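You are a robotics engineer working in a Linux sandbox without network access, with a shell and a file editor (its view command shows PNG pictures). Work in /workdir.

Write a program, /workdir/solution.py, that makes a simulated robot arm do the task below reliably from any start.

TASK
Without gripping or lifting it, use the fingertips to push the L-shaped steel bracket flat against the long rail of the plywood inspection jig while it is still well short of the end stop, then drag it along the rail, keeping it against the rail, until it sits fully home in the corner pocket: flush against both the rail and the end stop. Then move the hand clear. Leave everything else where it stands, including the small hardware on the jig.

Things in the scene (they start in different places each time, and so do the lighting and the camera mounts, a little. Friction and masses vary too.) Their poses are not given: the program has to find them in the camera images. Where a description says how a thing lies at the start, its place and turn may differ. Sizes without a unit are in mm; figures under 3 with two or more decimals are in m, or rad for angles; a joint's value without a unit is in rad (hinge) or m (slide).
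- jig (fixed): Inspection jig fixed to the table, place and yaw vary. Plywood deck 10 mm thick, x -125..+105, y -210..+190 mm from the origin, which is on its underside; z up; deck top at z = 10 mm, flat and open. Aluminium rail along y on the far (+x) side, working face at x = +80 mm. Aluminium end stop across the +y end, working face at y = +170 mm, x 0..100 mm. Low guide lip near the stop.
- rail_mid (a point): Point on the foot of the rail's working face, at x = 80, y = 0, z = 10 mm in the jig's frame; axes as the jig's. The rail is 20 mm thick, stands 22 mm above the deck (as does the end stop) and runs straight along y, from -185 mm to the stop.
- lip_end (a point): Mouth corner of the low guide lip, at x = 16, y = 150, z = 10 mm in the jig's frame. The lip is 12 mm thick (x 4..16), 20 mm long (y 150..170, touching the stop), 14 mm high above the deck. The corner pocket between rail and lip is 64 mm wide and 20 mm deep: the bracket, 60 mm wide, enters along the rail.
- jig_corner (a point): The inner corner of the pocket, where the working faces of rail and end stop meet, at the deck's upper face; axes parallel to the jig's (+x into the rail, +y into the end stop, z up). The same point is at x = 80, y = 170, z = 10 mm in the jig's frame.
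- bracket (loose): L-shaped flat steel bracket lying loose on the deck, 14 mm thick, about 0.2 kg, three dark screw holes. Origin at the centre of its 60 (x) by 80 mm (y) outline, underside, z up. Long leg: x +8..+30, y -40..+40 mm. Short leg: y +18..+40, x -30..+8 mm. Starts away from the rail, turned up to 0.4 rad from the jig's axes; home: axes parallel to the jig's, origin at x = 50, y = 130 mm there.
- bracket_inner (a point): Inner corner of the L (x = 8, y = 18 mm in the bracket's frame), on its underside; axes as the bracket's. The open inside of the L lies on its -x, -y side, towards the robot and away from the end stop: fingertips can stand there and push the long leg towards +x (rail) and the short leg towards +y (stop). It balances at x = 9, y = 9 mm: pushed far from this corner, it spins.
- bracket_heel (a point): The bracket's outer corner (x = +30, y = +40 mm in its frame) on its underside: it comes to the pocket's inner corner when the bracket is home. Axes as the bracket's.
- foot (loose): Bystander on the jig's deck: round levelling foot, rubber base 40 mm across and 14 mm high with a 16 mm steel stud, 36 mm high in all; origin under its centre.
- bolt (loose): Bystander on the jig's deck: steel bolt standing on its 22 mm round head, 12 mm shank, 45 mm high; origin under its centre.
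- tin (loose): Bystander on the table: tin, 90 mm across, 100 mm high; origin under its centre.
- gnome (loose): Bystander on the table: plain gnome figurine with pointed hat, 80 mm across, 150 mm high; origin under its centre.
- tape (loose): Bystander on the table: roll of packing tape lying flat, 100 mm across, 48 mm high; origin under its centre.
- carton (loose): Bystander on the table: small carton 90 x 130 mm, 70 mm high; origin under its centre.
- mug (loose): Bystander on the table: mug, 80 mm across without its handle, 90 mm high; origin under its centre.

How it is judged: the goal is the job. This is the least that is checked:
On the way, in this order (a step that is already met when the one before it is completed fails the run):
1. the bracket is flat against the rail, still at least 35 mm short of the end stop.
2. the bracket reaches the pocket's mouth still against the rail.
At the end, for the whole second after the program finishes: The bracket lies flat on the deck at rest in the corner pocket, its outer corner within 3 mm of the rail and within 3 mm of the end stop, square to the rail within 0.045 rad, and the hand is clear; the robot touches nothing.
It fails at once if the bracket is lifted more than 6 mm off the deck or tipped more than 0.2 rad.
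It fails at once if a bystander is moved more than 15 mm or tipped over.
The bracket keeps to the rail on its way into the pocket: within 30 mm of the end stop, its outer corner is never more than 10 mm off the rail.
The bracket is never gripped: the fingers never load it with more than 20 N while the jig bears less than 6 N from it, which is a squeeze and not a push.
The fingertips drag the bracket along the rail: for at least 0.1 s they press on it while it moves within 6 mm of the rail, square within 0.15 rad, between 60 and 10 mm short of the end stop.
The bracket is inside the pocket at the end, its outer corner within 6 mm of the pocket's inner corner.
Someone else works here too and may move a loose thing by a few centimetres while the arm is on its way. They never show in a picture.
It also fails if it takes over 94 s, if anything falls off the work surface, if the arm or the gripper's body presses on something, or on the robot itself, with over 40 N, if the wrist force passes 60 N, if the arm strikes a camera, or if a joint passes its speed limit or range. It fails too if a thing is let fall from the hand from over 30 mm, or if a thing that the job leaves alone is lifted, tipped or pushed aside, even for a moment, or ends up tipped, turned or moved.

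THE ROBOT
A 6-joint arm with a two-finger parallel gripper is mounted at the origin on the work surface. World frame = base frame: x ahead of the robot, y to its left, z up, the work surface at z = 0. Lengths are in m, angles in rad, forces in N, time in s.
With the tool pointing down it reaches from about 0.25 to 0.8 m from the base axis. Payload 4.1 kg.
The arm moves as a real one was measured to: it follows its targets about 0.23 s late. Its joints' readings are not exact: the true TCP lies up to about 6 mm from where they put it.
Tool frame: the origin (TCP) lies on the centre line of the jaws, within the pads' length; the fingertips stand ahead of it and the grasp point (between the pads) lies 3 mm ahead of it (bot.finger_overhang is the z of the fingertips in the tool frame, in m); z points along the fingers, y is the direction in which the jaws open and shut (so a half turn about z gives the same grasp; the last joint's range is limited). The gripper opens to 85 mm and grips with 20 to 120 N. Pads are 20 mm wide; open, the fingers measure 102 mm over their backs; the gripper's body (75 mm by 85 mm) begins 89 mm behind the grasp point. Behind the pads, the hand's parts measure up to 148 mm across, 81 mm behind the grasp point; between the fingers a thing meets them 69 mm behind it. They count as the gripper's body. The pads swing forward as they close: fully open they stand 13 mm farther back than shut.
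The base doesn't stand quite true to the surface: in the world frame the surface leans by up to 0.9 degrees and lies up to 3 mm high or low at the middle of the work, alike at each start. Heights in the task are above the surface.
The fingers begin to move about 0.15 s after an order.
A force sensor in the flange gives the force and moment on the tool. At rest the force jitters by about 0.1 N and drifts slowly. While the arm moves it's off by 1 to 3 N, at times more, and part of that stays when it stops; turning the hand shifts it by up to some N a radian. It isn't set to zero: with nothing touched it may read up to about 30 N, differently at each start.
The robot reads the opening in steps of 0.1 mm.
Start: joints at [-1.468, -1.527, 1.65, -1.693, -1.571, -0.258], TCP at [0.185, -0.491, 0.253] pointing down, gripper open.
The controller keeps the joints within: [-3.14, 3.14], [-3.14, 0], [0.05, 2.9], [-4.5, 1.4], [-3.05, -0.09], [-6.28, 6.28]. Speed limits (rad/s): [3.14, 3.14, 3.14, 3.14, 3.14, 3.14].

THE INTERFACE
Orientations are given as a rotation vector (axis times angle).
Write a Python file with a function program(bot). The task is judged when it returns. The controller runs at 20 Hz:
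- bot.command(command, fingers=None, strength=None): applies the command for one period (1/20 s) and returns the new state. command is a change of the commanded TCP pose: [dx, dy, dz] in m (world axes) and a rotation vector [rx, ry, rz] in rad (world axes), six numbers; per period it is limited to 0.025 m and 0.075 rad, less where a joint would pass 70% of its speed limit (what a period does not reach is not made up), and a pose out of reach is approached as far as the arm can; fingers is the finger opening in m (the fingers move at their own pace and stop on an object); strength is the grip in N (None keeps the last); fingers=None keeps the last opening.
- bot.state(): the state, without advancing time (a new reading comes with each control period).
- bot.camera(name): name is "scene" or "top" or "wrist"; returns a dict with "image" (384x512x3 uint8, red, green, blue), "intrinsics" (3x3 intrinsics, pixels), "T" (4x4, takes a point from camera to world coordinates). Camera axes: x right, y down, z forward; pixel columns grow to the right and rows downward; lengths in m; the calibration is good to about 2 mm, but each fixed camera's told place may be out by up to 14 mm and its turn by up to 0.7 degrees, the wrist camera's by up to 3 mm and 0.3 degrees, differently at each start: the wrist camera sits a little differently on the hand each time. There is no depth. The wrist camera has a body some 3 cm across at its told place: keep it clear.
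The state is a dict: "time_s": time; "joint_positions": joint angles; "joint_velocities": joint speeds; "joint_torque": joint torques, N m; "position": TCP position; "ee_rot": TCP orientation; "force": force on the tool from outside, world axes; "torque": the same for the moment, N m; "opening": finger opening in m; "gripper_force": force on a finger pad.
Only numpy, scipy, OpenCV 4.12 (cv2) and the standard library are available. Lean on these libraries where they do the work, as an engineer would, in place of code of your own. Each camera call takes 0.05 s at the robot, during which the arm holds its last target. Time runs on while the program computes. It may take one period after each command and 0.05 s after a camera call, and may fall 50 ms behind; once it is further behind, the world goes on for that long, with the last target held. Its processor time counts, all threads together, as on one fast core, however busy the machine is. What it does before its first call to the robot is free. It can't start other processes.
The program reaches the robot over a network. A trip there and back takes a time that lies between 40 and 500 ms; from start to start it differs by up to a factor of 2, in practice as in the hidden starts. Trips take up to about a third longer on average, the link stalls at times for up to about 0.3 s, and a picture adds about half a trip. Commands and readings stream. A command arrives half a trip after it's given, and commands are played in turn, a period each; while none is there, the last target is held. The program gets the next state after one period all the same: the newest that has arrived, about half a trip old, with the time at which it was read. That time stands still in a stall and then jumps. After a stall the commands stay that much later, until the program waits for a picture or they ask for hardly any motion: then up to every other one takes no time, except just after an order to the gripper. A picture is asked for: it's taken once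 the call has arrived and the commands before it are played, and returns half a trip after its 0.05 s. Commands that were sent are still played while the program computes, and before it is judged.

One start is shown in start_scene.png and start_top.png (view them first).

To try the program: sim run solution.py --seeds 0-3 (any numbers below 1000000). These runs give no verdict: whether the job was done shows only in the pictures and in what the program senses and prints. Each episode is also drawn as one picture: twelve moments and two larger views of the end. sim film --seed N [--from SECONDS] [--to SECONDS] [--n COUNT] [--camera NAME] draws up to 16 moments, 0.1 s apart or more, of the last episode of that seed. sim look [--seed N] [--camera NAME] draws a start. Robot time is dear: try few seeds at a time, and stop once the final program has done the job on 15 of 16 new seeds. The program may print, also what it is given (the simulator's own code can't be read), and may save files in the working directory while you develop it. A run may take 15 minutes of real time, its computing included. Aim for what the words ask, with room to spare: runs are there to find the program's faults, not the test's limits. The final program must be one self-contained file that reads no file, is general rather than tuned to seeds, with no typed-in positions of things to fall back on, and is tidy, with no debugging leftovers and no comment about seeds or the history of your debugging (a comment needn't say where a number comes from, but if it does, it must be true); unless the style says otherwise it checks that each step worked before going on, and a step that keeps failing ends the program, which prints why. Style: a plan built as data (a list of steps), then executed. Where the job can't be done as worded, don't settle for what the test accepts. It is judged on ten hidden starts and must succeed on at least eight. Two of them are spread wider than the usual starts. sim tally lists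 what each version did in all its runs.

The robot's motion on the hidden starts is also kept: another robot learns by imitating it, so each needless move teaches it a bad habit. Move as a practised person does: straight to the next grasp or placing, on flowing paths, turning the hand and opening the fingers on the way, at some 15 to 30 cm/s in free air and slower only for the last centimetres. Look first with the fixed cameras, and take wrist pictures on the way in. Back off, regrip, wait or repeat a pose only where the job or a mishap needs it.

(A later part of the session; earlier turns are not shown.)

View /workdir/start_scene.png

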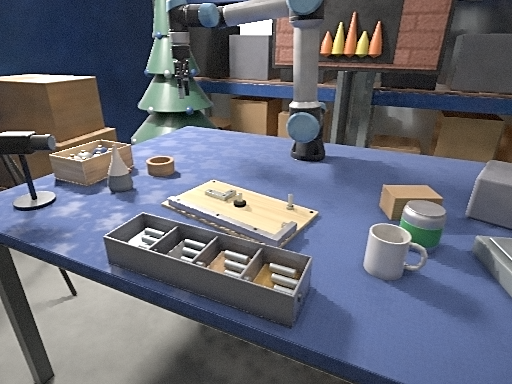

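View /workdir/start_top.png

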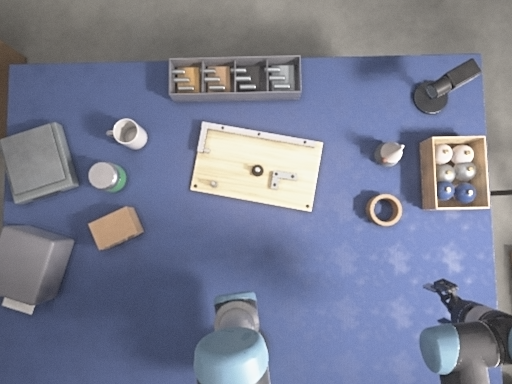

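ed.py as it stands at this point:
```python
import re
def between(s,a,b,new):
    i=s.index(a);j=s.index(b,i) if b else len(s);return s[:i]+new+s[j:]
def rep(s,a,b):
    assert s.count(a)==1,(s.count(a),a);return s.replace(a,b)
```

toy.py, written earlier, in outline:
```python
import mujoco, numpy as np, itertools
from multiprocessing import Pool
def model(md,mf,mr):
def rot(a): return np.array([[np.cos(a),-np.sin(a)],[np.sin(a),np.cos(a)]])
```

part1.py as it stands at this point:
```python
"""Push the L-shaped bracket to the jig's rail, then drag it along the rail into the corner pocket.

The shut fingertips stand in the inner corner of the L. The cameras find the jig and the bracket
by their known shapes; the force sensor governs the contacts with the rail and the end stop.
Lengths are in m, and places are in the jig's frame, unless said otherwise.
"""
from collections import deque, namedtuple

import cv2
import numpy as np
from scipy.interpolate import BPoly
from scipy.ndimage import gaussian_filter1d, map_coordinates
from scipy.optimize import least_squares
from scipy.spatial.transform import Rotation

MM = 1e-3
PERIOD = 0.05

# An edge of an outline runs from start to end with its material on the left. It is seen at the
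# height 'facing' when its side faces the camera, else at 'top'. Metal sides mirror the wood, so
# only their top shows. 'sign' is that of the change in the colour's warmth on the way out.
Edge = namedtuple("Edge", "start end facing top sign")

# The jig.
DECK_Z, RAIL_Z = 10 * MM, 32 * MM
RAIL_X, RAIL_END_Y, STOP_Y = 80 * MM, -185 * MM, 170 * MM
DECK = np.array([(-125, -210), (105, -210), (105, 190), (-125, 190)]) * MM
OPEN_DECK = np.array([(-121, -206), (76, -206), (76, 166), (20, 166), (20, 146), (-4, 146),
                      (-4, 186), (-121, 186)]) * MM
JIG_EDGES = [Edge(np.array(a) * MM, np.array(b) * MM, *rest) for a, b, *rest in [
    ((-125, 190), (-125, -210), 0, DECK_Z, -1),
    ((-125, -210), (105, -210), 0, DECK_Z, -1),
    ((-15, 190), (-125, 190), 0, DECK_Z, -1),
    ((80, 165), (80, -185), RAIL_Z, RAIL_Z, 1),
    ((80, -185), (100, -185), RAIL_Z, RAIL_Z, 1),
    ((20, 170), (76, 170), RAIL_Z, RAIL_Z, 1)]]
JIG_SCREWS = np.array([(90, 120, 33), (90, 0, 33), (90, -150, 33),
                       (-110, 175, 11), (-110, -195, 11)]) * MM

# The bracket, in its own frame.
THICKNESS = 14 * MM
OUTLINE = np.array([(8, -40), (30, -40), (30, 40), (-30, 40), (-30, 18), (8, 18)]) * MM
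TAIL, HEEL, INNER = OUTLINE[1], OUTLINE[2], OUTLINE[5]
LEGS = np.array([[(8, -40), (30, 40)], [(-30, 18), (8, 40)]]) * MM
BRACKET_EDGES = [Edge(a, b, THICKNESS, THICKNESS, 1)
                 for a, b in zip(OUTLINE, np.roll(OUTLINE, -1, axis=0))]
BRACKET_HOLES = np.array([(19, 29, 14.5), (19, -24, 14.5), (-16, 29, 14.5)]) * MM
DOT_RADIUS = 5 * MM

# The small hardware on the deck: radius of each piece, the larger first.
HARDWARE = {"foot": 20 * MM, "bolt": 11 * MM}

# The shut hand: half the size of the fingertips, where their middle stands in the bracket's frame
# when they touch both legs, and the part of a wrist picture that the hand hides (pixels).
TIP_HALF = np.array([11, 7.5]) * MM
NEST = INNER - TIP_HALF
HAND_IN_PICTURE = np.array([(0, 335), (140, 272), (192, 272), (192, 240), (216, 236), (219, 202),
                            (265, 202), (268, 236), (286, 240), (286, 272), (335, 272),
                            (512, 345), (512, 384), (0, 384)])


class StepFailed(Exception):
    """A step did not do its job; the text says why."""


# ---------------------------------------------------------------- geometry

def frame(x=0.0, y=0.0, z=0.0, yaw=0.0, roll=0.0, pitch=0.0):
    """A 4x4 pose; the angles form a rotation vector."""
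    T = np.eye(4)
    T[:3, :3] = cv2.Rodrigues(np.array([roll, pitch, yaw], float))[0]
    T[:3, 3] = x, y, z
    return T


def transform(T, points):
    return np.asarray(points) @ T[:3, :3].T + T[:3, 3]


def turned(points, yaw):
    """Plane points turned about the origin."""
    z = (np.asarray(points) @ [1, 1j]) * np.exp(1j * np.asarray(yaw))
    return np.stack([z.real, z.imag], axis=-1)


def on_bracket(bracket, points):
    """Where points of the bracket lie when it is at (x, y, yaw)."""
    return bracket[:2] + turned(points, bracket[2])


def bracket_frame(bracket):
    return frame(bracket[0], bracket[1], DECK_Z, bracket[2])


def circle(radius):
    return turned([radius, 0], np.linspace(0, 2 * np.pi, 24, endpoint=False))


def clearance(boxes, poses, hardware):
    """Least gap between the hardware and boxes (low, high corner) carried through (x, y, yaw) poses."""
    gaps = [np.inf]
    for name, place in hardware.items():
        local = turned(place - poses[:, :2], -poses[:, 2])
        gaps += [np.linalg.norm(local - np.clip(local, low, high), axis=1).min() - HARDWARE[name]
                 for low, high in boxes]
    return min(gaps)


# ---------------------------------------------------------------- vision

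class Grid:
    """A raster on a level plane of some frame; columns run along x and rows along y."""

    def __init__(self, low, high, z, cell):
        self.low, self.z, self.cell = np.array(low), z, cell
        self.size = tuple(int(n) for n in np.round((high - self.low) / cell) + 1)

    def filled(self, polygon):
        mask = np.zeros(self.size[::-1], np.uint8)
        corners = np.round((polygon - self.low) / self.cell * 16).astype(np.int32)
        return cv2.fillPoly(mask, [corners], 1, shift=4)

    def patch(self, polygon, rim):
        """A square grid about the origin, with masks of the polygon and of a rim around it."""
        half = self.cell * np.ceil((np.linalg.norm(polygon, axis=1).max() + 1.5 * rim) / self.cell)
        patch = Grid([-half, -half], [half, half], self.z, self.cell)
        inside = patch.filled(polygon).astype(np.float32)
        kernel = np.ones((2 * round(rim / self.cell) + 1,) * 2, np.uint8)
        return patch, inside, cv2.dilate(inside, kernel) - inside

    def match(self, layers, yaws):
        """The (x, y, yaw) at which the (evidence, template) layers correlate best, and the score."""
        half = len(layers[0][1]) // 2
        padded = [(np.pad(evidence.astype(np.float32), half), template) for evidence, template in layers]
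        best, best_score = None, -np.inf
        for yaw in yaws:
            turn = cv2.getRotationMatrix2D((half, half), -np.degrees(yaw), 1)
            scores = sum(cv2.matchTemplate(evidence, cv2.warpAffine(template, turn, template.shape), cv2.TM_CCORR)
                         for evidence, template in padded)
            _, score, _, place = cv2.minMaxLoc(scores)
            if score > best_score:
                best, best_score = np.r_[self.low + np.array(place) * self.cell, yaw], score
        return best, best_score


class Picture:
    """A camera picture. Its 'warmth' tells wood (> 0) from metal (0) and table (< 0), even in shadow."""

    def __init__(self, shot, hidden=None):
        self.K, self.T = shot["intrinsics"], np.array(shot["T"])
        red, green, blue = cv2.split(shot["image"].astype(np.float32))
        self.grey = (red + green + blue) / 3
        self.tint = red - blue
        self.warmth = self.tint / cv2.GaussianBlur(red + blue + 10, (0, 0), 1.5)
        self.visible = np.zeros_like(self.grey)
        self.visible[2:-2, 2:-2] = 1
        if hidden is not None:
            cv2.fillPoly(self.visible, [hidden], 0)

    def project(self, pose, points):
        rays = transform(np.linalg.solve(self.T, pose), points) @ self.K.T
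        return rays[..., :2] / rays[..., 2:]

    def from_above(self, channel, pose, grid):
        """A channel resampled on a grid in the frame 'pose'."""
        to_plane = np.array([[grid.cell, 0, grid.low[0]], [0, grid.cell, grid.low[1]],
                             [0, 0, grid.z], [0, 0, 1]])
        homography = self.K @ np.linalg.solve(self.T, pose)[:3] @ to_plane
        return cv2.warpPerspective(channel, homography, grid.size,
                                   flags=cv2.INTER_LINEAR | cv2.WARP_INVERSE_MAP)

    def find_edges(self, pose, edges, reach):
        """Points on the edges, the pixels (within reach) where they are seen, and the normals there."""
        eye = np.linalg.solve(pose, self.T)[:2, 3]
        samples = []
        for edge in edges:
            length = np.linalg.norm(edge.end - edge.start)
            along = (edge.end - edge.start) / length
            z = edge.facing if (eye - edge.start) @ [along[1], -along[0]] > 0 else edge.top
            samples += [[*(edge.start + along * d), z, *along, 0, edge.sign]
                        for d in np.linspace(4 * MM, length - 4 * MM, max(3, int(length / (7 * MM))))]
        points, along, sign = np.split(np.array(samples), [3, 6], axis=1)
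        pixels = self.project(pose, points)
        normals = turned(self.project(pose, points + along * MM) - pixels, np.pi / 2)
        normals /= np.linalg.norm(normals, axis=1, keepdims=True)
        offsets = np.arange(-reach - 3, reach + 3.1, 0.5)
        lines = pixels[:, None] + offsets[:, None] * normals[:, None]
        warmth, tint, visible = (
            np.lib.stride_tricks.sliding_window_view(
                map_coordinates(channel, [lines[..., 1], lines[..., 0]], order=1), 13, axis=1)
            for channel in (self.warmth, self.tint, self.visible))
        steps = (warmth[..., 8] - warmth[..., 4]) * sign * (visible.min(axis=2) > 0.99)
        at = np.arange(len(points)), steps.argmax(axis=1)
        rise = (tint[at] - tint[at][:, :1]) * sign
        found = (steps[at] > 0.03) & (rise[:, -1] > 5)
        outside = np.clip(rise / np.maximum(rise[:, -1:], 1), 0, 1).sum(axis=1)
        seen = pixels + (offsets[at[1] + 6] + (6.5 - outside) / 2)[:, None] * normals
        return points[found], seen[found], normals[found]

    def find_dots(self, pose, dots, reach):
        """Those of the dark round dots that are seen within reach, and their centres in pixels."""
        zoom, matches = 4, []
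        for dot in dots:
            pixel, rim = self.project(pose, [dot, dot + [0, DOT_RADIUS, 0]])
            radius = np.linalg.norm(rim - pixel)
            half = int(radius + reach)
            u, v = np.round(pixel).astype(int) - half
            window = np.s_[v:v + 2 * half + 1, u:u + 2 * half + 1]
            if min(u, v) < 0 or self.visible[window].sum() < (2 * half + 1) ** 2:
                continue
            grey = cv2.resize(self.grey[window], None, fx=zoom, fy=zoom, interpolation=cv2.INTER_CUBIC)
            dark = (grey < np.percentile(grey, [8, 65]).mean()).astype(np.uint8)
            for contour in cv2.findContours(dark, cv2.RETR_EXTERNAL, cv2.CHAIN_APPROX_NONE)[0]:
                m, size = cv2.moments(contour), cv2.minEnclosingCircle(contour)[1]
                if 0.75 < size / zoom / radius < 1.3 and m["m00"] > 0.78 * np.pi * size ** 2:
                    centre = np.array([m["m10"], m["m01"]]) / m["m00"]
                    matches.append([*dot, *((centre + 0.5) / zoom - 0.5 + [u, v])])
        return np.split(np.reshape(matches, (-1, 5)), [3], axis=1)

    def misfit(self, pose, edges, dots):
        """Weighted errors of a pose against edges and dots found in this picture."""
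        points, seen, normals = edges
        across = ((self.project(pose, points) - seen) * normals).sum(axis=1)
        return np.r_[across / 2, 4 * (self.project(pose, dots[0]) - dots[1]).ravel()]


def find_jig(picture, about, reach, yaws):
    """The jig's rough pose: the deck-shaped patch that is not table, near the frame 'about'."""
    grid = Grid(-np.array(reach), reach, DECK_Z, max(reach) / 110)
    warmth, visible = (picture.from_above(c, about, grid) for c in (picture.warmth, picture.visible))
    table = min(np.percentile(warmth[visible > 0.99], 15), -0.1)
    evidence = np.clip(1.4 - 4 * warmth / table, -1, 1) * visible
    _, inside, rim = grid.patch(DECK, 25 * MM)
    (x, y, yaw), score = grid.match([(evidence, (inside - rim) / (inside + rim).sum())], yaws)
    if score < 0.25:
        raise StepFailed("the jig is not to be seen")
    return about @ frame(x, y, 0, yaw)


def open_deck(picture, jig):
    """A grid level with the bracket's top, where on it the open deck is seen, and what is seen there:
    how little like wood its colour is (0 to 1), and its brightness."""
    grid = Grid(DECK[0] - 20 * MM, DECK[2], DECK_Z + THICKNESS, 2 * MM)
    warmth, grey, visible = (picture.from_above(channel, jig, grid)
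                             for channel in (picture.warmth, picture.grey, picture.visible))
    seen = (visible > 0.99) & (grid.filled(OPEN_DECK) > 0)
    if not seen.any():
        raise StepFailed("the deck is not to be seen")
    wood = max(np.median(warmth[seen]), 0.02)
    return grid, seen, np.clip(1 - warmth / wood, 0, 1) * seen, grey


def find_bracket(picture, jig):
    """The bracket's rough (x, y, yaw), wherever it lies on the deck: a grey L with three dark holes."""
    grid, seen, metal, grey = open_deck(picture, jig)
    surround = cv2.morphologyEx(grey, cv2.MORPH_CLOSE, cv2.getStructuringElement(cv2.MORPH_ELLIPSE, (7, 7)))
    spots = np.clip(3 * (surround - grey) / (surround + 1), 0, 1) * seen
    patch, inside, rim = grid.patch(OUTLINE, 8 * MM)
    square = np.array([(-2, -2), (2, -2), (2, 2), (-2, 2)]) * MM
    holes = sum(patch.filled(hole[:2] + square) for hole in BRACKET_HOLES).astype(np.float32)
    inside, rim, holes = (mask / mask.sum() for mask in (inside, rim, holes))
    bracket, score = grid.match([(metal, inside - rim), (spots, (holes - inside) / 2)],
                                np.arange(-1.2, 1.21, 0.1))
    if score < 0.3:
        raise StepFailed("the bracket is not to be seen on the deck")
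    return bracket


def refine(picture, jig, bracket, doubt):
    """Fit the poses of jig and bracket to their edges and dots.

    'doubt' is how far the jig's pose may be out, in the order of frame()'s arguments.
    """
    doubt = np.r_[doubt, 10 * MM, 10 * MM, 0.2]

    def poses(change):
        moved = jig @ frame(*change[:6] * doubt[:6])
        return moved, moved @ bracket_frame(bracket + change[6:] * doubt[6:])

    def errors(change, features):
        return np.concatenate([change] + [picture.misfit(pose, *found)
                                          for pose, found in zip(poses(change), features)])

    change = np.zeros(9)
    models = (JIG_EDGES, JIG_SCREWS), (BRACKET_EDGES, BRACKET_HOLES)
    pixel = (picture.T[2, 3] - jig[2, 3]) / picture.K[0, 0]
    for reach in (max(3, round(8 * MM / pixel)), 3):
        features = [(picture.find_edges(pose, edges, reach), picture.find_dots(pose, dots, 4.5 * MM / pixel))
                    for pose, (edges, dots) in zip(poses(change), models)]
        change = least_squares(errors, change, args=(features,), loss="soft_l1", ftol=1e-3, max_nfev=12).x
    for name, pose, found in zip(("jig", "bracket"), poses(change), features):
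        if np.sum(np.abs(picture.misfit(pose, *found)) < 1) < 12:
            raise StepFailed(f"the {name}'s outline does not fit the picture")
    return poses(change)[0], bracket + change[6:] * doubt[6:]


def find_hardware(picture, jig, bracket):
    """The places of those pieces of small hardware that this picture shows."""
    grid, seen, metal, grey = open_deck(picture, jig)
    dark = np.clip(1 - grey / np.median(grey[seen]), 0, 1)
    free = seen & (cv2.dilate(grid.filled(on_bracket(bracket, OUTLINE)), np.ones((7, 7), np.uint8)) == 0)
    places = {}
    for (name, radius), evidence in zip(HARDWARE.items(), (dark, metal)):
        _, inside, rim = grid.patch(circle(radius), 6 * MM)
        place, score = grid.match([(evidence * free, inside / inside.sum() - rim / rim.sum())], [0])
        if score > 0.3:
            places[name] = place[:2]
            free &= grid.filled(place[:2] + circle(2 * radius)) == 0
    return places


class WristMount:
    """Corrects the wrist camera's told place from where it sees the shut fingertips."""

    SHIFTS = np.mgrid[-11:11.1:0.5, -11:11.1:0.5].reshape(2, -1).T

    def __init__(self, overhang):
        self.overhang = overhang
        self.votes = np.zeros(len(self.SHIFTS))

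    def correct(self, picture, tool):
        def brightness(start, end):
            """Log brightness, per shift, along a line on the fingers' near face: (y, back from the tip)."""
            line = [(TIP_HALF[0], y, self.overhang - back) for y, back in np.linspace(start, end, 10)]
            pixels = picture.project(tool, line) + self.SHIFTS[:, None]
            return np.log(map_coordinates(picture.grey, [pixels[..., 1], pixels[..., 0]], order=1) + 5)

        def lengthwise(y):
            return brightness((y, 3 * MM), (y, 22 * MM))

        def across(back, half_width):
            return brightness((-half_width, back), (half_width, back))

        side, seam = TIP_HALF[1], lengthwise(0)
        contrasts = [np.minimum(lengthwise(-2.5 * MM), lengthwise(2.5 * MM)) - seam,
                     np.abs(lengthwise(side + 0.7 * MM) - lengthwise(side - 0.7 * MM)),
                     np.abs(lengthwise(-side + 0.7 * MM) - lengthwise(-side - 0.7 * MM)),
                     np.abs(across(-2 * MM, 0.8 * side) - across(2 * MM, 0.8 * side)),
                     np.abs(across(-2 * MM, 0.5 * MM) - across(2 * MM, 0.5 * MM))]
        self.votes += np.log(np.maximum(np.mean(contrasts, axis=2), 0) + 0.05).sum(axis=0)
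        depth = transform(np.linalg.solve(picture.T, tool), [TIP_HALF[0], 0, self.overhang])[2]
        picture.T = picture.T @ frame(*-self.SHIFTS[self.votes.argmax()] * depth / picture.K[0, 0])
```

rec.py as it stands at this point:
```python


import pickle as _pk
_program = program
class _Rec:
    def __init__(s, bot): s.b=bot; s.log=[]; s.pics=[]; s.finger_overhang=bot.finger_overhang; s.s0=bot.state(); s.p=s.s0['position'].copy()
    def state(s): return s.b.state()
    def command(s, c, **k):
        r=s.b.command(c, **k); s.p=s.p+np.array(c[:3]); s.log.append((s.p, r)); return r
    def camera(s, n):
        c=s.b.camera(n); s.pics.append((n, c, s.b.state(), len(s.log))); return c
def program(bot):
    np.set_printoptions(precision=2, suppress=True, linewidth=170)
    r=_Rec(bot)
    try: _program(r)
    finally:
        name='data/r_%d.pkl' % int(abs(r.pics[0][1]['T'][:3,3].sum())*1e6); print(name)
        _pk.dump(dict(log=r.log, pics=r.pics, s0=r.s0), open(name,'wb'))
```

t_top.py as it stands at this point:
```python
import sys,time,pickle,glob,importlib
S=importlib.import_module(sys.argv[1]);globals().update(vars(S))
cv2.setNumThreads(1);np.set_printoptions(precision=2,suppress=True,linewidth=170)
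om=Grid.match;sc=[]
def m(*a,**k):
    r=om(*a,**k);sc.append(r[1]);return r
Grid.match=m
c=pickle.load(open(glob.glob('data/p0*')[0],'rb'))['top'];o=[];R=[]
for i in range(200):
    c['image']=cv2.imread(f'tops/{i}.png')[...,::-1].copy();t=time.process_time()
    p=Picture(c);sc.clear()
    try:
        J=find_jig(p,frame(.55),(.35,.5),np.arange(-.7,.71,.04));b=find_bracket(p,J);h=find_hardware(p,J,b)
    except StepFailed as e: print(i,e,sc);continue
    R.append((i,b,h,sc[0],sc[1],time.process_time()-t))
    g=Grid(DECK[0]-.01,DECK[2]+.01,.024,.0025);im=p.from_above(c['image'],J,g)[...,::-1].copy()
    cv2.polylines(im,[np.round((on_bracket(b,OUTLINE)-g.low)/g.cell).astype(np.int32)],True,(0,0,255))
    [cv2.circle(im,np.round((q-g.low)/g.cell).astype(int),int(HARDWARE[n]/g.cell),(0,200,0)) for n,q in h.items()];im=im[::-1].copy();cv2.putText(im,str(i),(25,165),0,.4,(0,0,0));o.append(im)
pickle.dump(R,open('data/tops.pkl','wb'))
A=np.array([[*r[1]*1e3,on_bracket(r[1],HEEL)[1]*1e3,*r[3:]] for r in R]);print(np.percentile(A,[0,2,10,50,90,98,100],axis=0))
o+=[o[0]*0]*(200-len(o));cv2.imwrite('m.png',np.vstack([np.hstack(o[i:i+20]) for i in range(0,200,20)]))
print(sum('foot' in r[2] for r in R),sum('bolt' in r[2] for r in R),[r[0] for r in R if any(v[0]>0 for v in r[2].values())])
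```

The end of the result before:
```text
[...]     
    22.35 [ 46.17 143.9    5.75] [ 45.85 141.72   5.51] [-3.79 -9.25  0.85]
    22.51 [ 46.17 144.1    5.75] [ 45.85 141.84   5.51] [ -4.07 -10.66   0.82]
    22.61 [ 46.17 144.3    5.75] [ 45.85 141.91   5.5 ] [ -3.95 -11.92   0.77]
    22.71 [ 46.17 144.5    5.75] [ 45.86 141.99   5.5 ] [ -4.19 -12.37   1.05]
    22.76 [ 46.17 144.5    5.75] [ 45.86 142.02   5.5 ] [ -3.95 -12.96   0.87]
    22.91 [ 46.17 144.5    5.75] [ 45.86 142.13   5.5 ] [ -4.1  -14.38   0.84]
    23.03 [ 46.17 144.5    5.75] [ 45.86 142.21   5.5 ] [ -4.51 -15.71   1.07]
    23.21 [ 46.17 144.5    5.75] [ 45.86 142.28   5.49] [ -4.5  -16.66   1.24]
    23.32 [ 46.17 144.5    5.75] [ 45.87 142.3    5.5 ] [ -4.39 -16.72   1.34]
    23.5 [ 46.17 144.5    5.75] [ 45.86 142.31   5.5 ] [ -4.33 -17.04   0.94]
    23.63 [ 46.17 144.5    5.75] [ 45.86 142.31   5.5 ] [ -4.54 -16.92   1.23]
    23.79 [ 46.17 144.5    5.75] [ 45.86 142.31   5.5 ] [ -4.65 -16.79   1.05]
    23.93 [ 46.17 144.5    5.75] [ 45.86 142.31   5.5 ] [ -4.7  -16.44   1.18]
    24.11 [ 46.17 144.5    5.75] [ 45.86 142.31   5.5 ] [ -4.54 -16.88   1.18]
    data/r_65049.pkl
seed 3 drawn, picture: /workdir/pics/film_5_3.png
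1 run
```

```bash
cd /workdir; cp m.png mtop.png; python3 -c "
import pickle,cv2,numpy as np
d=pickle.load(open('data/r_65049.pkl','rb'))
cv2.imwrite('m.png',cv2.resize(np.hstack([p[1]['image'][100:320,130:360,::-1] for p in d['pics'][3:]]),None,fx=2.8,fy=2.8,interpolation=cv2.INTER_CUBIC))"
```

View /workdir/m.png

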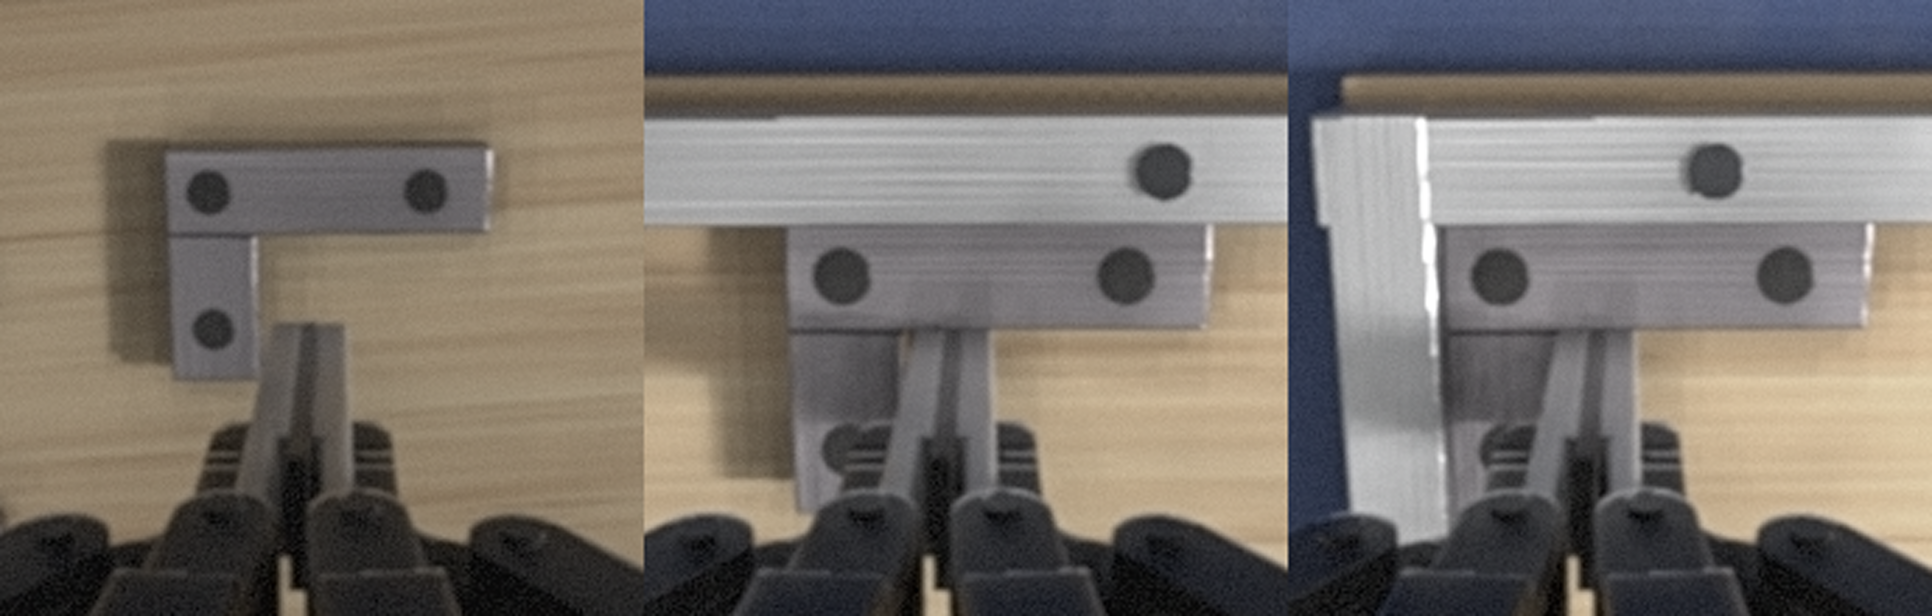

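```bash
cd /workdir; cat > e3.py <<'E'
from ed import *
s=open('part1.py').read()
s=rep(s,'from collections import deque, namedtuple','from collections import namedtuple')
s=rep(s,'from scipy.interpolate import BPoly\nfrom scipy.ndimage import gaussian_filter1d, map_coordinates','from scipy.integrate import cumulative_trapezoid\nfrom scipy.interpolate import BPoly, make_interp_spline\nfrom scipy.ndimage import map_coordinates')
s=between(s,'# The shut hand','HAND_IN_PICTURE','''# The shut hand: half the size of the fingertips, where their middle stands in the bracket's frame
# when they touch both legs, and the part of a wrist picture that the hand hides (pixels).
TIP_HALF = np.array([10, 7.5]) * MM
NEST = INNER - np.array([11.5, 7.5]) * MM
''')
s=rep(s,'''(0, 384)])
''','''(0, 384)])

# The work. Heights are those of the fingertips above the deck.
HOME = np.array([RAIL_X, STOP_Y]) - HEEL
ENTRY = NEST - 6 * MM
VIEW_HEIGHT, HOVER_HEIGHT, PUSH_HEIGHT = 130 * MM, 52 * MM, 6 * MM
FLY_SPEED, NEAR_SPEED, PUSH_SPEED, LANDING_SPEED, CREEP_SPEED = 0.28, 0.15, 0.065, 0.008, 0.002
TURN_SPEED = 1.0
TOUCH_FORCE, RAIL_FORCE, FORCE_LIMIT = 4.5, 8.0, 35.0
RUN_UP = 38 * MM  # least way left to the end stop when the bracket comes to the rail
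TIME_LIMIT = 85.0

# How far the jig's pose may be out before the first wrist picture, and from one to the next.
FIRST_DOUBT = np.array([6 * MM, 6 * MM, 6 * MM, 0.02, 0.005, 0.005])
LATER_DOUBT = np.array([2 * MM, 2 * MM, 2 * MM, 0.005, 0.002, 0.002])
''')
s=rep(s,'''    for name, pose, found in zip(("jig", "bracket"), poses(change), features):
        if np.sum(np.abs(picture.misfit(pose, *found)) < 1) < 12:
''','''    for name, pose, found in zip(("jig", "bracket"), poses(change), features):
        if np.sum(np.abs(picture.misfit(pose, *found)) < 1.5) < 8:
''')
s+='''# ---------------------------------------------------------------- motion

def yaw_of(pose):
    return np.arctan2(pose[1, 0], pose[0, 0])


def curve(*controls):
    """Points along the Bezier curve with these control points."""
    return BPoly(np.array(controls)[:, None], [0, 1])(np.linspace(0, 1, 60))


def timed(path, speed, start_speed=0.0, end_speed=0.02):
    """One point of an (x, y, height, yaw) path per period, speeding up and slowing down evenly."""
    steps = np.diff(path, axis=0)
    lengths = np.maximum(np.linalg.norm(steps[:, :3], axis=1), np.abs(steps[:, 3]) * speed / TURN_SPEED)
    marks = np.r_[0, np.cumsum(lengths + 1e-9)]
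    point_at = make_interp_spline(marks, path, k=1)
    gone, now = 0.0, start_speed
    while gone < marks[-1]:
        now = min(speed, now + 3 * speed * PERIOD, np.sqrt(end_speed ** 2 + 3 * speed * (marks[-1] - gone)))
        gone = min(marks[-1], gone + now * PERIOD)
        yield point_at(gone)


class Hand:
    """The shut, downward hand. A pose is the fingertips' (x, y, height above the deck, yaw) on the jig."""

    def __init__(self, bot, scene):
        self.bot, self.scene = bot, scene
        state = bot.state()
        self.position, self.rotation = np.array(state["position"]), Rotation.from_rotvec(state["ee_rot"])
        self.lift = np.array([0, 0, DECK_Z + bot.finger_overhang])
        self.tare()

    def tare(self):
        self.no_load = np.array(self.bot.state()["force"])

    def on_jig(self, position, rotation):
        jig = self.scene.jig
        return np.r_[transform(np.linalg.inv(jig), position) - self.lift,
                     yaw_of(jig[:3, :3].T @ rotation.as_matrix())]

    def target(self):
        return self.on_jig(self.position, self.rotation)

    def actual(self):
        state = self.bot.state()
        return self.on_jig(state["position"], Rotation.from_rotvec(state["ee_rot"]))

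    def press(self):
        """The force that the fingertips exert, in the jig's axes."""
        return (self.no_load - self.bot.state()["force"]) @ self.scene.jig[:3, :3]

    def send(self, pose, guarded=True):
        position = transform(self.scene.jig, pose[:3] + self.lift)
        rotation = Rotation.from_euler("xz", [np.pi, pose[3] + yaw_of(self.scene.jig)])
        self.bot.command(np.r_[position - self.position, (rotation * self.rotation.inv()).as_rotvec()],
                         fingers=0.0)
        self.position, self.rotation = position, rotation
        force = np.linalg.norm(self.press())
        if guarded and force > FORCE_LIMIT:
            raise StepFailed(f"the fingertips met {force:.0f} N")

    def follow(self, poses, guarded=True):
        for pose in poses:
            self.send(pose, guarded)


def plan_push(bracket, hardware):
    """The fingertips' (x, y, yaw) path from the bracket's inner corner until it lies on the rail.

    They stay in the corner while they head a little to the left of the bracket's own x axis, so the
    path bends as the hand turns the bracket square. That lead, and how soon the turn is made, are
    chosen to keep clear of the hardware and to land on the rail well short of the end stop.
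    """
    start = on_bracket(bracket, NEST)
    x = np.linspace(start[0], max(HOME[0] + NEST[0], start[0] + 0.1 * MM), 40)
    span = x[-1] - x[0]
    turn_lengths = [0.9 * span]
    if bracket[2] > 0.05:  # clockwise, the short leg gives the leverage for a quick turn
        turn_lengths.append(min(0.9 * span, 45 * MM * bracket[2]))
    options = []
    for quick, turn_length in enumerate(turn_lengths):
        yaw = bracket[2] * np.clip(1 - (x - x[0]) / turn_length, 0, 1)
        for lead in np.arange(-0.2, 0.61, 0.05):
            y = start[1] + cumulative_trapezoid(np.tan(np.clip(yaw + lead, -1, 1)), x, initial=0)
            poses = np.c_[np.c_[x, y] - turned(NEST, yaw), yaw]
            gap, run_up = clearance(LEGS, poses[2:], hardware), HOME[1] - poses[-1, 1]
            on_rail = poses[-1, 1] + TAIL[1] - RAIL_END_Y
            shortfalls = np.maximum([15 * MM - gap, 65 * MM - run_up, 48 * MM - run_up, 10 * MM - on_rail], 0)
            if gap > 0 and run_up > RUN_UP:
                cost = 4 * (lead - 0.25) ** 2 + 0.1 * quick + shortfalls @ [60, 15, 60, 30]
                options.append((cost, np.c_[x, y, yaw]))
    if not options:
        raise StepFailed("there is no free way to the rail that ends well short of the end stop")
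    return min(options, key=lambda option: option[0])[1]


# ---------------------------------------------------------------- the job

class Scene:
    """What the cameras have shown: the jig's pose in the world, and the things on its deck."""

    def __init__(self, bot):
        self.bot = bot
        self.jig, self.bracket, self.hardware = None, None, {}
        self.seen_close = False
        self.mount = WristMount(bot)

    def look_from_top(self):
        picture = Picture(self.bot.camera("top"))
        self.jig = find_jig(picture, frame(*WORK_MIDDLE), WORK_REACH, np.arange(-0.8, 0.81, 0.04))
        self.bracket = find_bracket(picture, self.jig)
        self.seen_close = False

    def look_from_wrist(self, expected=None):
        """Measure jig and bracket anew; search the whole deck unless the bracket's pose is expected."""
        picture = Picture(self.bot.camera("wrist"), HAND_IN_PICTURE)
        self.mount.correct(picture, tips_in_view=expected is None)
        jig, doubt = self.jig, LATER_DOUBT
        if not self.seen_close:
            jig, doubt = find_jig(picture, jig, (0.19, 0.27), np.linspace(-0.045, 0.045, 7)), FIRST_DOUBT
        bracket = find_bracket(picture, jig) if expected is None else expected
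        self.jig, self.bracket = refine(picture, jig, bracket, doubt)
        self.seen_close = True
        return picture

    def rail_gap(self):
        """The larger of the gaps between the rail and the two ends of the long leg."""
        return RAIL_X - on_bracket(self.bracket, [HEEL, TAIL])[:, 0].min()

    def stop_gap(self):
        return STOP_Y - on_bracket(self.bracket, HEEL)[1]

    def over(self, point, height):
        """The hand's pose over a point of the bracket, square to its legs."""
        return np.r_[on_bracket(self.bracket, point), height, self.bracket[2]]


def survey(scene, hand):
    scene.look_from_top()


def check_reach(scene, hand):
    places = transform(scene.jig, [[*scene.bracket[:2], 0], [*HOME, 0]])
    if not all(0.25 < distance < 0.8 for distance in np.linalg.norm(places, axis=1)):
        raise StepFailed("the jig is out of reach")


def fly_in(scene, hand):
    start, goal = hand.target(), scene.over(ENTRY, VIEW_HEIGHT)
    crest = start + 0.9 * (goal - start)
    crest[2:] = max(start[2], goal[2]), goal[3]
    hand.follow(timed(curve(start, crest, goal), FLY_SPEED, end_speed=0.08))


def check_deck(scene, hand):
    picture = scene.look_from_wrist()
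    scene.hardware = find_hardware(picture, scene.jig, scene.bracket)


def line_up(scene, hand):
    hand.follow(timed([hand.target(), scene.over(ENTRY, HOVER_HEIGHT)], NEAR_SPEED, 0.05, 0.05))


def check_lined_up(scene, hand):
    picture = scene.look_from_wrist()
    scene.hardware.update(find_hardware(picture, scene.jig, scene.bracket))
    error = scene.over(ENTRY, HOVER_HEIGHT) - hand.target()
    if np.linalg.norm(error[:2]) > 10 * MM or abs(error[3]) > 0.2:
        raise StepFailed("the bracket has been moved")


def push_to_rail(scene, hand):
    path = np.insert(plan_push(scene.bracket, scene.hardware), 2, PUSH_HEIGHT, axis=1)
    entry = scene.over(ENTRY, PUSH_HEIGHT)
    if clearance([(-TIP_HALF, TIP_HALF)], entry[None, [0, 1, 3]], scene.hardware) < 0:
        raise StepFailed("hardware stands in the bracket's inner corner")
    hand.tare()
    way_in = curve(hand.target(), scene.over(ENTRY, HOVER_HEIGHT / 2), entry, entry, path[0])
    hand.follow(timed(way_in, 0.09, 0.03, 0.03))
    hand.follow(timed(path, PUSH_SPEED, 0.03, LANDING_SPEED))
    for further in np.arange(0, 6 * MM, CREEP_SPEED * PERIOD):
        hand.send(path[-1] + [further, 0, 0, 0])
        if hand.press()[0] > TOUCH_FORCE and hand.actual()[0] > path[-1, 0] - 2.5 * MM:
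            break
    else:
        raise StepFailed("the rail was not felt")
    hand.send(np.r_[hand.actual()[0] + 0.7 * MM, path[-1, 1:]])


def check_on_rail(scene, hand):
    scene.look_from_wrist(expected=np.r_[hand.actual()[:2] - NEST, 0])
    if scene.rail_gap() > 2 * MM:
        raise StepFailed(f"the bracket is {scene.rail_gap() / MM:.1f} mm off the rail")


def drag_home(scene, hand):
    """Slide along the rail, keeping a light press on it and a little downward, until the stop is felt."""
    lane = np.linspace(scene.bracket, [*HOME, 0], 60)
    if clearance(LEGS, lane, scene.hardware) < 0:
        raise StepFailed("hardware stands in the way along the rail")
    start = hand.target()
    end = np.r_[start[0], HOME[1] + NEST[1], start[2:]]
    poses = list(timed([start, end], PUSH_SPEED, end_speed=LANDING_SPEED))
    poses += [end + [0, further, 0, 0] for further in np.arange(0, 12 * MM, 2 * CREEP_SPEED * PERIOD)]
    give, friction = np.zeros(4), [0.0]
    for pose in poses:
        hand.send(pose + give)
        on_rail, along, upward = hand.press()
        give[0] += RAIL_GAIN * (RAIL_FORCE - on_rail) * PERIOD
        give[2] += HEIGHT_GAIN * (np.clip(upward, -RAIL_FORCE, -2.0) - upward) * PERIOD
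        give = np.clip(give, -4 * MM, 4 * MM)
        y = hand.actual()[1]
        if y > end[1] - 6 * MM:
            if along > np.median(friction[-15:]) + TOUCH_FORCE:
                return
        elif y > start[1] + 5 * MM:
            friction.append(along)
    raise StepFailed("the end stop was not felt")


def check_at_stop(scene, hand):
    error = hand.actual()[:2] - NEST - HOME
    if np.abs(error).max() > 6 * MM:
        raise StepFailed("the fingertips did not stop where the pocket is")


def move_clear(scene, hand):
    """Take the load off both legs at once, so that neither is dragged back, then leave upward."""
    unloaded = hand.actual()
    free = unloaded + [*turned([-4 * MM, -6 * MM], unloaded[3]), 0, 0]
    above = np.r_[free[0] - 15 * MM, free[1] - 15 * MM, VIEW_HEIGHT, free[3]]
    hand.follow(timed([hand.target(), unloaded, free], 0.04, 0.02, 0.04), guarded=False)
    hand.follow(timed(curve(free, free + [0, 0, 2 * HOVER_HEIGHT, 0], above), 0.22, 0.04), guarded=False)


def check_home(scene, hand):
    scene.look_from_wrist(expected=np.r_[HOME, 0])
    gaps = f"{scene.rail_gap() / MM:.1f} mm from the rail and {scene.stop_gap() / MM:.1f} mm from the end stop"
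    if max(scene.rail_gap(), scene.stop_gap()) > 2 * MM:
        raise StepFailed(f"the bracket is {gaps}")
    print(f"The bracket is home: {gaps}.")


Step = namedtuple("Step", "name act check retry_from")

PLAN = [
    Step("survey", survey, check_reach, retry_from="survey"),
    Step("fly in", fly_in, check_deck, retry_from="fly in"),
    Step("line up", line_up, check_lined_up, retry_from="line up"),
    Step("push to the rail", push_to_rail, check_on_rail, retry_from="fly in"),
    Step("drag home", drag_home, check_at_stop, retry_from="fly in"),
    Step("move clear", move_clear, check_home, retry_from="fly in"),
]
TRIES = 3


def program(bot):
    scene = Scene(bot)
    hand = Hand(bot, scene)
    names = [step.name for step in PLAN]
    failures = dict.fromkeys(names, 0)
    index = 0
    while index < len(PLAN):
        step = PLAN[index]
        try:
            step.act(scene, hand)
            step.check(scene, hand)
            index += 1
        except StepFailed as why:
            failures[step.name] += 1
            if scene.seen_close and hand.target()[2] < HOVER_HEIGHT / 2:
                move_clear(scene, hand)
            if failures[step.name] == TRIES or bot.state()["time_s"] > LAST_RETRY_TIME:
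                print(f"Giving up: step '{step.name}' failed because {why}.")
                return
            print(f"Step '{step.name}' failed because {why}; going on from '{step.retry_from}'.")
            index = names.index(step.retry_from)
'''
s=rep(s,'TIME_LIMIT = 85.0\n','''RAIL_GAIN, HEIGHT_GAIN = 0.07 * MM, 0.08 * MM  # speed of giving way, per N of force error
LAST_RETRY_TIME = 70.0
WORK_MIDDLE, WORK_REACH = (0.55, 0.0), (0.40, 0.55)  # the part of the table that is searched (world)
''')
s=between(s,'    def __init__(self, overhang):','        def brightness','''    def __init__(self, bot):
        """The arm must be at rest."""
        camera, state = bot.camera("wrist")["T"], bot.state()
        roll, pitch, yaw = state["ee_rot"]
        self.tool_in_camera = np.linalg.solve(camera, frame(*state["position"], yaw, roll, pitch))
        self.overhang = bot.finger_overhang
        self.votes = np.zeros(len(self.SHIFTS))

    def correct(self, picture, tips_in_view):
        if tips_in_view:
            self.votes += self.likeness(picture)
        depth = transform(self.tool_in_camera, [TIP_HALF[0], 0, self.overhang])[2]
        picture.T = picture.T @ frame(*-self.SHIFTS[self.votes.argmax()] * depth / picture.K[0, 0])

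    def likeness(self, picture):
        """How well the fingertips' outline and the dark seam between them fit, per shift in pixels."""
        tool = picture.T @ self.tool_in_camera

''')
s=between(s,'        self.votes += np.log(','\n\n# ------','''        return np.log(np.maximum(np.mean(contrasts, axis=2), 0) + 0.05).sum(axis=0)
''')
open('solution.py','w').write(s)
s=open('rec.py').read()
s=rep(s,'def program(bot):','''def _wrap(st):
    def chk(scene,hand):
        t=hand.bot.state()['time_s'];a=hand.actual();f=hand.press()
        try: st.check(scene,hand)
        finally:
            hand.bot.marks.append((st.name,len(hand.bot.log),scene.jig,scene.bracket))
            print(f'{st.name[:6]:6} t={t:5.2f} J',(scene.jig[:3,3]*1e3).round(1),np.degrees(Rotation.from_matrix(scene.jig[:3,:3]).as_euler('zyx')),'b',(scene.bracket*1e3).round(1),
               *(['tip',(a*1e3).round(1)[:3],'F',f.round(1),'now',(hand.actual()[:2]-scene.bracket[:2])*1e3] if a[2]<.02 else [scene.mount.SHIFTS[scene.mount.votes.argmax()],{k:(v*1e3).round().tolist() for k,v in scene.hardware.items()}]))
    return st._replace(check=chk)
PLAN=[_wrap(s) for s in PLAN]
def program(bot):''')
s=rep(s,'s.log=[];','s.log=[]; s.marks=[];');s=rep(s,'s0=r.s0','s0=r.s0, marks=r.marks')
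open('rec.py','w').write(s)
E
python3 e3.py
cat > toy2.py <<'E'
from toy import model,mujoco,Pool
import solution as S, numpy as np, pickle,sys
S.NEST[:]=-.003,.0105
def run(a):
    i,b,h,fr=a
    try: path=S.plan_push(b,h)
    except S.StepFailed: return i,b,None
    m=model(*fr);d=mujoco.MjData(m);d.qpos[:7]=*b[:2],0,np.cos(b[2]/2),0,0,np.sin(b[2]/2)
    s=np.r_[S.on_bracket(b,S.ENTRY),b[2]];d.qpos[7:]=s
    P=np.array([*np.linspace(s,path[0],7)]+[p[[0,1,3]] for p in S.timed(np.insert(path,2,0,axis=1),S.PUSH_SPEED,.03,.008)]+[path[-1]+[.001*min(1,k/5),0,0] for k in range(10)])
    from scipy.ndimage import gaussian_filter1d
    P=gaussian_filter1d(np.repeat(P,25,0),40,axis=0,mode='nearest');F=0;Q=[]
    for c in P:
        d.ctrl[:]=c;mujoco.mj_step(m,d);F=max(F,np.hypot(*d.actuator_force[:2]));Q.append([*d.qpos[:2],2*np.arctan2(d.qpos[6],d.qpos[3])])
    Q=np.array(Q)
    return i,b,np.array([Q[-1,2],(Q[-1,1]+.0105-d.qpos[8])*1e3,F,130-Q[-1,1]*1e3,min(99,S.clearance(S.LEGS,Q,h)*1e3)])
if __name__=='__main__':
  np.set_printoptions(precision=2,suppress=True)
  R=pickle.load(open('data/tops.pkl','rb'))
  with Pool(4) as P:
    for fr in [(.27,1,.27),(.3,.6,.3),(.5,1.2,.5)]:
        o=P.map(run,[(r[0],r[1],{k:v for k,v in r[2].items() if k=='foot'},fr) for r in R]);print(fr)
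        for i,b,r in o:
            if r is None or abs(r[0])>.02 or r[1]>6 or r[2]>14 or r[3]<55 or r[4]<10: print(' ',i,b*1e3,r)
E
python3 toy2.py
```

```text
(0.27, 1, 0.27)
  33 [ -11.   84. -200.] [-0.    0.01  7.55 47.97 99.  ]
  165 [ -1.  76. 900.] [ 0.   14.59  7.56 34.82 99.  ]
  195 [ -93.  -82. -300.] [ -0.    -0.     7.56 157.7    8.16]
(0.3, 0.6, 0.3)
  33 [ -11.   84. -200.] [-0.    0.    7.55 47.98 99.  ]
  165 [ -1.  76. 900.] [ 0.   32.39  7.51 17.   99.  ]
  195 [ -93.  -82. -300.] [ -0.    -0.     7.56 157.69   8.16]
(0.5, 1.2, 0.5)
  9 [ -17. -116.  400.] [ -0.    -0.    15.25 214.91  33.73]
  23 [  31.   10. -600.] [ -0.    -0.01  17.89 120.57  86.65]
  33 [ -11.   84. -200.] [-0.    0.01  7.55 47.98 99.  ]
  34 [ -13. -102.  100.] [ -0.    -0.    14.06 212.92  32.58]
  51 [ -39. -128.  600.] [ -0.    -0.    15.72 204.79  20.08]
  84 [ -51. -110. -300.] [ -0.    -0.    16.21 228.23  42.74]
  118 [-29. -72. 400.] [ -0.    -0.    14.59 165.29  30.82]
  127 [ -39. -150.  600.] [ -0.    -0.    15.72 226.79  32.42]
  140 [ -71. -110. -100.] [ -0.    -0.    15.41 214.83  34.74]
  165 [ -1.  76. 900.] [ 0.   21.55 11.66 27.79 99.  ]
  166 [ -57. -122. -500.] [ -0.    -0.    14.3  249.3   56.22]
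  186 [ -37.  -28. -400.] [ -0.    -0.    14.28 151.82  33.29]
  195 [ -93.  -82. -300.] [ -0.    -0.    13.38 157.72   8.14]
```

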